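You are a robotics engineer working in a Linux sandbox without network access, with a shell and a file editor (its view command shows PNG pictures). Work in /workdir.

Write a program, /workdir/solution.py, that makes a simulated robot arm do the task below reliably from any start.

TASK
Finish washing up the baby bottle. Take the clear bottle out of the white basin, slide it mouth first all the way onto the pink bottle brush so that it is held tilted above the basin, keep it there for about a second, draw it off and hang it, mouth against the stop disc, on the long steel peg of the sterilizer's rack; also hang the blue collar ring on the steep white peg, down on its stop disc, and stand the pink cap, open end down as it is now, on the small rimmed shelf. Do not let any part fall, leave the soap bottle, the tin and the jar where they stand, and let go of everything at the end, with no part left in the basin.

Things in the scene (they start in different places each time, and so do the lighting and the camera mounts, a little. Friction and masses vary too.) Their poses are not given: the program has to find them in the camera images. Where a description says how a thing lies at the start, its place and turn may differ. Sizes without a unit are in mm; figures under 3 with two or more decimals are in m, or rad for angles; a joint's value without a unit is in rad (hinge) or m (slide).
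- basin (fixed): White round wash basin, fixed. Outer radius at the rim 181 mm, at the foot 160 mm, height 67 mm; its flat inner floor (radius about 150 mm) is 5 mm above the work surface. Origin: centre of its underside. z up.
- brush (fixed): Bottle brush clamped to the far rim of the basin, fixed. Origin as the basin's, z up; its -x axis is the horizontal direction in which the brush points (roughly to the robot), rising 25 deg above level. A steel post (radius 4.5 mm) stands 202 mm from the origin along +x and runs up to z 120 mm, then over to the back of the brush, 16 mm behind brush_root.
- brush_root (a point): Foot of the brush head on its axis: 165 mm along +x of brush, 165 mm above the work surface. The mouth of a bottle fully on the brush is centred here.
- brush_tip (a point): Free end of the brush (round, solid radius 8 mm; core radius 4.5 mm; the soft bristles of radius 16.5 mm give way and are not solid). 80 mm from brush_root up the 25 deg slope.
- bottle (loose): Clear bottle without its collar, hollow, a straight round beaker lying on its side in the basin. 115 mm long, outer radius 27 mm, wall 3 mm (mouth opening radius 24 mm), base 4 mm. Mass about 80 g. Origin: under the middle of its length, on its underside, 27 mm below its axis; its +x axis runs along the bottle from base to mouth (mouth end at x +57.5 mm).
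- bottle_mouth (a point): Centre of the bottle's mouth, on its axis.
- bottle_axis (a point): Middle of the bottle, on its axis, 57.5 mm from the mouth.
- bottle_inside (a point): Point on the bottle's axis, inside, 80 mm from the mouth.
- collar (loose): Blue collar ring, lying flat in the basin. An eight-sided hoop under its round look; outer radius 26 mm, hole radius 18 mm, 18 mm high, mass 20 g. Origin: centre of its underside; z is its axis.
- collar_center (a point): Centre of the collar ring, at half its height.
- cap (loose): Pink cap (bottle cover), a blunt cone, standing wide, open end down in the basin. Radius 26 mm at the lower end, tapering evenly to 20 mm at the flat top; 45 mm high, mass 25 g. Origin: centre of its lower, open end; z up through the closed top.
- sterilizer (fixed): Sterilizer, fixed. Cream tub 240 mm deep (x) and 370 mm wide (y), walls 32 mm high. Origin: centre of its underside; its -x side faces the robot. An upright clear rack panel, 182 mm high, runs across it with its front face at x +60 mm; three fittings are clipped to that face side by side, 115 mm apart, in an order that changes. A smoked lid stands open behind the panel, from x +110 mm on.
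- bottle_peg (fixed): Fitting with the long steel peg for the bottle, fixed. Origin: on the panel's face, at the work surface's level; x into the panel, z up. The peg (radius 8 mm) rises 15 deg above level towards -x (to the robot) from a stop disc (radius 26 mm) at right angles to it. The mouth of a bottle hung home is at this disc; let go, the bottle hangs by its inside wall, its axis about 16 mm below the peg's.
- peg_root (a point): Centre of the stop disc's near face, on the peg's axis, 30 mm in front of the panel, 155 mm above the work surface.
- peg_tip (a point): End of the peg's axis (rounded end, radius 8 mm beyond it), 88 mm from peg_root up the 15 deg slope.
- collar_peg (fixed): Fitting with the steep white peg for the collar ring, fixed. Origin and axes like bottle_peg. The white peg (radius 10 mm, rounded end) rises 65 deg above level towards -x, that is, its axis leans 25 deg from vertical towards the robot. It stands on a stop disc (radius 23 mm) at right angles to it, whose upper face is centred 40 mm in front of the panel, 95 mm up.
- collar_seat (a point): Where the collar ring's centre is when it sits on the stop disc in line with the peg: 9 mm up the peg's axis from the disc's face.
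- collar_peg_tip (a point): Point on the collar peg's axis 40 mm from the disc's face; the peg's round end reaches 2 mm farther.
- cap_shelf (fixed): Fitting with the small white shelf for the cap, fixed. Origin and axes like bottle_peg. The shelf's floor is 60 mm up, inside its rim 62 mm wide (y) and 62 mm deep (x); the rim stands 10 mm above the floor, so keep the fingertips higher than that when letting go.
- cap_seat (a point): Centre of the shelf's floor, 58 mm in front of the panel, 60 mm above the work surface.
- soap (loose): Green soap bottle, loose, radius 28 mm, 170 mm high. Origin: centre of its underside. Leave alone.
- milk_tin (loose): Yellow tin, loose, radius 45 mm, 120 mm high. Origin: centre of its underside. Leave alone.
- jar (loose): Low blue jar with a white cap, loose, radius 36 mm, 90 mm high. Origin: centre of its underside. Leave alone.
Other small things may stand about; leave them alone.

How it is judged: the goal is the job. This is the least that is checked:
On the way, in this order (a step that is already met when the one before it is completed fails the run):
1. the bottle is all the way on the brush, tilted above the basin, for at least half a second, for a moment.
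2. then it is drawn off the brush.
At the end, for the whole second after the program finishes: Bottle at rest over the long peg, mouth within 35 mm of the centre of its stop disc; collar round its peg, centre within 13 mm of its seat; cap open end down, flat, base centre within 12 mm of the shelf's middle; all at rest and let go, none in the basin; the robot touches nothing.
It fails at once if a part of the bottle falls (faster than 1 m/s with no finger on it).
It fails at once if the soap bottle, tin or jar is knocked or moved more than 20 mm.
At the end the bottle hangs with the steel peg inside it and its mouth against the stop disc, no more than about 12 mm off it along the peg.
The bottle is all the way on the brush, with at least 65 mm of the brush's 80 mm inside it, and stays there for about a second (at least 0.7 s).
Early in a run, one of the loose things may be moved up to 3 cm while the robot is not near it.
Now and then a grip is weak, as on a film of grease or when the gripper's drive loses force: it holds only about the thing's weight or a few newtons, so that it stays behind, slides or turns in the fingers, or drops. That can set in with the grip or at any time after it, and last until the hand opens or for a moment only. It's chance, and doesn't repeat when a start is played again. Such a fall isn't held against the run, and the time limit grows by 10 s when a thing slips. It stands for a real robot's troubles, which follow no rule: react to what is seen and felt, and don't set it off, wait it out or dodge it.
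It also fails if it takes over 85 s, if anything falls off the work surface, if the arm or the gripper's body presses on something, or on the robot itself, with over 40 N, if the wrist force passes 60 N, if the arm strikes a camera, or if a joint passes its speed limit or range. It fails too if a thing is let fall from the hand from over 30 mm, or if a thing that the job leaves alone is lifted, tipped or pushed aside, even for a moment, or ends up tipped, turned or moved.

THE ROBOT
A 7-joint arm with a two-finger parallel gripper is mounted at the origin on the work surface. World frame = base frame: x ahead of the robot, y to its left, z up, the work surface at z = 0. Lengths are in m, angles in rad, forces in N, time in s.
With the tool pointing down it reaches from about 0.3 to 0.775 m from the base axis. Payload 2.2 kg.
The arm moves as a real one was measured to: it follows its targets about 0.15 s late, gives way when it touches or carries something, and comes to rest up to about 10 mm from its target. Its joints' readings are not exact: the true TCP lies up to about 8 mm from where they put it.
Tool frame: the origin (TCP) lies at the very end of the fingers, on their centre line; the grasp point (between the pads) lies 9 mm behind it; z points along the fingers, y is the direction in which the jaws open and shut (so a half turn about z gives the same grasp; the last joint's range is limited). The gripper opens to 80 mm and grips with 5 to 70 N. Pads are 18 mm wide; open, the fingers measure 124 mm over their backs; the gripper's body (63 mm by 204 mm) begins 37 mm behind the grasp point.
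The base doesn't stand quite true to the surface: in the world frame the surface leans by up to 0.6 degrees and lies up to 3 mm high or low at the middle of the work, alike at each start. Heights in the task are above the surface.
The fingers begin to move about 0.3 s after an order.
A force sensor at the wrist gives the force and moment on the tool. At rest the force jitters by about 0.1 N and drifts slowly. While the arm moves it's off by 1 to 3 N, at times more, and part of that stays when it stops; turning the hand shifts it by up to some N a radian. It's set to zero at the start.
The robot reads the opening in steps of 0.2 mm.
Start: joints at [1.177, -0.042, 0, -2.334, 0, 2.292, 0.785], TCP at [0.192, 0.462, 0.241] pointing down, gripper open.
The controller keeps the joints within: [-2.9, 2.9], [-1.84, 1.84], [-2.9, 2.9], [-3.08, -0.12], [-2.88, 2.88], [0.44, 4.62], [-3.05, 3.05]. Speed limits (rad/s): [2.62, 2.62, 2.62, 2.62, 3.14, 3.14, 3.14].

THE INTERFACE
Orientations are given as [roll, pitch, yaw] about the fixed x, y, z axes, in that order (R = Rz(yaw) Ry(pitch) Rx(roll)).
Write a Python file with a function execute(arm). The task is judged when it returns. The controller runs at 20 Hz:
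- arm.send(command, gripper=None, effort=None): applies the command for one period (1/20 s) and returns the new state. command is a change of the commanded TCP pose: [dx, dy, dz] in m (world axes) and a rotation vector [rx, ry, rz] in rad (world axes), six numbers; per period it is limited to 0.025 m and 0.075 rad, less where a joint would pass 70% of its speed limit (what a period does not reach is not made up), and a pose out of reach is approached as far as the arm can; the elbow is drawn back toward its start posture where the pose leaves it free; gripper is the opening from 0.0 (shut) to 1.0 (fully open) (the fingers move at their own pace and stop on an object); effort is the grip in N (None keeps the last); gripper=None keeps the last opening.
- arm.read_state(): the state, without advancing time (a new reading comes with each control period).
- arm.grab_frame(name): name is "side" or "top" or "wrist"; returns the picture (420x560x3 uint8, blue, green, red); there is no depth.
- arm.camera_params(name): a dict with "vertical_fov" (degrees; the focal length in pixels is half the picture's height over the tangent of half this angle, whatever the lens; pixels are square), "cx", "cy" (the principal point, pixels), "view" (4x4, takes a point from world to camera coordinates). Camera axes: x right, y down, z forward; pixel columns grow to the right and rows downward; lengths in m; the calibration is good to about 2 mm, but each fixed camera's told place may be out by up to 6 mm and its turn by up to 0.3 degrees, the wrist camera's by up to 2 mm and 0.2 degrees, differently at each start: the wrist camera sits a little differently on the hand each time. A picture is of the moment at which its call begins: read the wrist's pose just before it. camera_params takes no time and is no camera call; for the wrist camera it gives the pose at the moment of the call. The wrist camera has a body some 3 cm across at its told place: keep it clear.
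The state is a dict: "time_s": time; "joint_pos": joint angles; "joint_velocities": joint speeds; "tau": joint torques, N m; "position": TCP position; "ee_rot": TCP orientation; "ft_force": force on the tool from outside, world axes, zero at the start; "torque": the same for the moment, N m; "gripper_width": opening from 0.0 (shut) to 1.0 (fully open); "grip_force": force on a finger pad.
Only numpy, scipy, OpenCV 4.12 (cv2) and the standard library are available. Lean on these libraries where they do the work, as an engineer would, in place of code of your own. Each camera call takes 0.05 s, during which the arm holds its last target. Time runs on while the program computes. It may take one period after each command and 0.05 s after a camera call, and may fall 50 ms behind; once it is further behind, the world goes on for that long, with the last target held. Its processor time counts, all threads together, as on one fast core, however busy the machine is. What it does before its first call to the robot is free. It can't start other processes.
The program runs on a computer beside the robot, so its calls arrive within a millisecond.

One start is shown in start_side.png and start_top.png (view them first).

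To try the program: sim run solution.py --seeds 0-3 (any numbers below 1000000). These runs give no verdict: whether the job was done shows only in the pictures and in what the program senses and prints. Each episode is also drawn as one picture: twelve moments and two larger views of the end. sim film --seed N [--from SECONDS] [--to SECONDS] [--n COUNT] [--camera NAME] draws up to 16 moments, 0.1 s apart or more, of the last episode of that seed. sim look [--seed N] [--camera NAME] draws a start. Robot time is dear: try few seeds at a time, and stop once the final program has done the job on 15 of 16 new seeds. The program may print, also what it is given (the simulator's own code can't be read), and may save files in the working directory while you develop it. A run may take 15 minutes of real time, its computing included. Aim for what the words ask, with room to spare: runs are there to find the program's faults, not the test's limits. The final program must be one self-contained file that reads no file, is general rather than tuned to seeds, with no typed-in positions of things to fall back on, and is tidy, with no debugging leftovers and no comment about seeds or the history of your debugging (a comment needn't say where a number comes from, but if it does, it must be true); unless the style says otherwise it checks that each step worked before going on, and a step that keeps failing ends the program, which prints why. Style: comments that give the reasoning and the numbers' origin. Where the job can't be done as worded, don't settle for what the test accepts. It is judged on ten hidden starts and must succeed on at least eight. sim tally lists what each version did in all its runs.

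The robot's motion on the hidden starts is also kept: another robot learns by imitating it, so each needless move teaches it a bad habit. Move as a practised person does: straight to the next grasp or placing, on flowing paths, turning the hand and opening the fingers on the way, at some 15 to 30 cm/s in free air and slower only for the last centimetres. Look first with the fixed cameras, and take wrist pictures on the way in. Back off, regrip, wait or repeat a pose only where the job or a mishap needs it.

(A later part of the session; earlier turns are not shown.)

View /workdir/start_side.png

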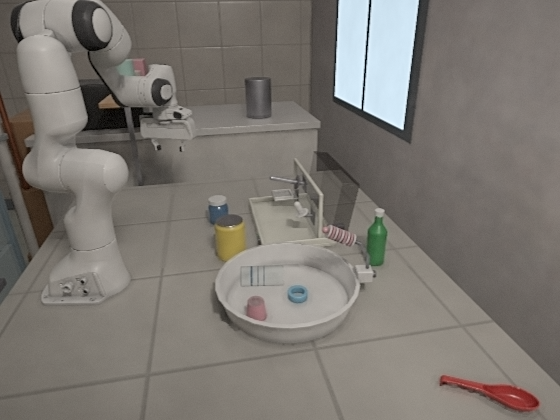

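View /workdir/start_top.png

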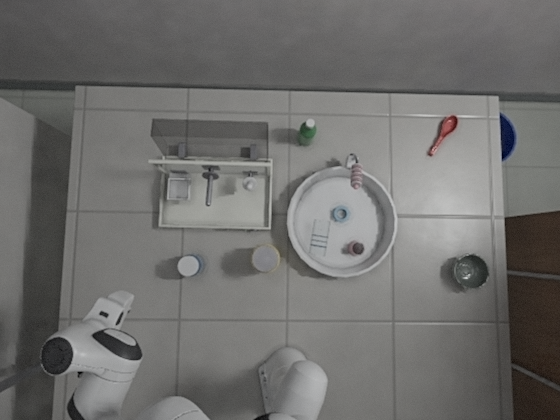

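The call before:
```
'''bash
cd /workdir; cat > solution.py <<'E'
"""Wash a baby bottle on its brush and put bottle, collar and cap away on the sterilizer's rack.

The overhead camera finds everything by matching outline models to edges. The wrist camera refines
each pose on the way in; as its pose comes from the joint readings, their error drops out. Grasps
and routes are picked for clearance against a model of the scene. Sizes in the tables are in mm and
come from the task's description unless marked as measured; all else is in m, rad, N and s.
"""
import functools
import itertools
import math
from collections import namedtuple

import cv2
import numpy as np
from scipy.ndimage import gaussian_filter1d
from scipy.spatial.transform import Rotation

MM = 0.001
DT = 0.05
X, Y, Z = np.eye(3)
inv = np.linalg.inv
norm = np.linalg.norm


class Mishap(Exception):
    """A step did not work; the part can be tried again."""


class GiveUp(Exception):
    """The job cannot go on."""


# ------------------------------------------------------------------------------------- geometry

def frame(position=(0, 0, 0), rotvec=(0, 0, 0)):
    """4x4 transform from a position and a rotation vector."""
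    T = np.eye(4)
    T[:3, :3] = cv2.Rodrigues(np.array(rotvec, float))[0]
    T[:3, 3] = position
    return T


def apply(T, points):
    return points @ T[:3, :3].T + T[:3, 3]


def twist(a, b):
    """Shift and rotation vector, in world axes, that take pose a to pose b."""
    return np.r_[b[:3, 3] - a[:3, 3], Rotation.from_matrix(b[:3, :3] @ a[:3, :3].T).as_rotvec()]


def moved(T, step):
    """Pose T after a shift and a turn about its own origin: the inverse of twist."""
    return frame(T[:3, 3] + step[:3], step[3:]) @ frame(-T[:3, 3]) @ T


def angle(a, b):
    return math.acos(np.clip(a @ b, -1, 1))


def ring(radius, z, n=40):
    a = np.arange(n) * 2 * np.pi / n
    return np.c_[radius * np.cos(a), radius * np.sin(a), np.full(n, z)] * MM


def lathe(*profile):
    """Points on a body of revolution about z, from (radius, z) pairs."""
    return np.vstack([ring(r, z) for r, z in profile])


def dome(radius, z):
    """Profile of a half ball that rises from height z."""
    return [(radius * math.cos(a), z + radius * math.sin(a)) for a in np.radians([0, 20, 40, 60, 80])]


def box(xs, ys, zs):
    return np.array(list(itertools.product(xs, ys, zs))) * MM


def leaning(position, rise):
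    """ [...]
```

View /workdir/pics/t.png

```text
0 t 0.74 0.51 ('cap', 'collar', 'bottle') tint [0.021 0.095] [ 0.2588 -0.9659]
    cap     cost 1.9 pick gap 25.8 place gap 13.8 [ 0.46 -0.23  0.03  0.16 -0.39  0.39] [ 0.21 -0.38  0.36] [ 4. -0. 25.]
    collar  cost 5.5 pick gap 5.5 place gap 12.0 [ 0.39 -0.17  0.01 -0.08 -0.03 -1.18] [-0.02 -0.53  0.14] [ 1. -0.  8.]
    bottle  cost 2.6 pick gap 13.2 place gap 17.8 [ 0.35 -0.27  0.02 -0.03  0.13 -1.31] [-0.04  0.26  0.16] [-9. -0. 64.]
1 t 0.79 0.17 ('cap', 'collar', 'bottle') tint [0.014 0.012] [0.8192 0.5736]
    cap     cost 5.3 pick gap 18.4 place gap 6.3 [ 0.44 -0.1   0.03  0.16  0.27  2.62] [ 0.14 -0.35  0.42] [ 3. -0. 29.]
    collar  cost 3.2 pick gap 9.2 place gap 24.7 [ 0.51 -0.22  0.01 -0.16  0.07  1.18] [ 0.12 -0.6   3.35] [-2. -0.  5.]
    bottle  cost 3.1 pick gap 10.4 place gap 17.8 [ 0.56 -0.12  0.02 -0.11 -0.08  0.61] [-0.05  0.26  0.21] [-9. -0. 64.]
2 t 0.71 0.10 ('cap', 'collar', 'bottle') tint [0.    0.006] [ 0.5736 -0.8192]
    cap     cost 4.3 pick gap 15.2 place gap 6.3 [ 0.51 -0.23  0.03 -0.04 -0.31 -0.13] [-0.04 -0.37 -0.15] [ 3. -0. 29.]
    collar  cost 2.3 pick gap 11.0 place gap 29.5 [ 0.41 -0.27  0.01 -0.   -0.    0.52] [ 0.03 -0.44  3.2 ] [ 0. -0.  5.]
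    bottle  cost 1.7 pick gap 15.3 place gap 44.4 [ 0.43 -0.15  0.02  0.   -0.    2.18] [-0.02  0.26  3.2 ] [ 9. -0. 54.]
3 t 0.62 0.10 ('cap', 'collar', 'bottle') tint [ 0.018 -0.001] [0.9397 0.342 ]
    cap     cost 5.2 pick gap 19.0 place gap 6.3 [ 0.42 -0.09  0.03  0.22  0.22  2.36] [ 0.03 -0.37  0.05] [ 3. -0. 29.]
    collar  cost 3.1 pick gap 8.2 place gap 27.1 [ 0.46 -0.21  0.01 -0.08  0.04  1.05] [ 0.14 -0.51  3.4 ] [-1. -0.  5.]
    bottle  cost 3.3 pick gap 9.2 place gap 17.8 [ 0.54 -0.12  0.02 -0.12 -0.04  0.35] [-0.07  0.25  0.26] [-9. -0. 64.]
4 t 0.61 0.14 ('cap', 'collar', 'bottle') tint [-0.002  0.004] [-0.9848  0.1736]
    cap     cost 2.3 pick gap 25.3 place gap 12.2 [ 0.55 -0.11  0.03  0.   -0.31  3.14] [-0.06 -0.33  3.13] [-3. -0. 24.]
    collar  cost 3.1 pick gap 11.0 place gap 11.5 [ 0.47 -0.2   0.01 -0.   -0.    1.05] [ 0.19 -0.41  0.22] [ 0. -0.  5.]
    bottle  cost 3.7 pick gap 15.5 place gap 17.8 [ 0.43 -0.08  0.02  0.13 -0.02  2.97] [-0.05  0.26  0.19] [-9. -0. 64.]
5 t 0.80 0.17 ('cap', 'collar', 'bottle') tint [0.007 0.014] [ 0.866 -0.5  ]
    cap     cost 4.5 pick gap 18.0 place gap 6.3 [ 0.43 -0.17  0.03 -0.29  0.12  1.18] [ 0.   -0.37  3.11] [-3. -0. 29.]
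    collar  cost 1.7 pick gap 10.2 place gap 29.7 [ 0.43 -0.04  0.01  0.05  0.07  2.49] [ 0.06 -0.34  3.32] [ 1. -0.  5.]
    bottle  cost 0.9 pick gap 16.8 place gap 50.0 [ 0.52 -0.09  0.02  0.   -0.    2.62] [-0.05  0.26  3.32] [ 9. -0. 64.]
6 t 0.77 0.57 ('cap', 'collar', 'bottle') tint [-0.011  0.019] [-0.7071 -0.7071]
    cap     cost 1.8 pick gap 28.3 place gap 17.0 [ 0.52 -0.22  0.03 -0.1  -0.18  2.62] [-0.06 -0.22  3.16] [-2. -0. 24.]
    collar  cost 7.6 pick gap 3.2 place gap 12.0 [ 0.42 -0.29  0.01  0.06 -0.06  0.79] [ 0.01 -0.53  0.2 ] [ 1. -0.  8.]
Traceback (most recent call last):
  File "/workdir/dev/off.py", line 17, in <module>
    p=choose_grasp(sc,n,spin);pk=sc.poses[n]@p.turn@p.hold
                                 ~~~~~~~~~~~^~~~~~~
ValueError: matmul: Input operand 1 does not have enough dimensions (has 0, gufunc core with signature (n?,k),(k,m?)->(n?,m?) requires 1)
```

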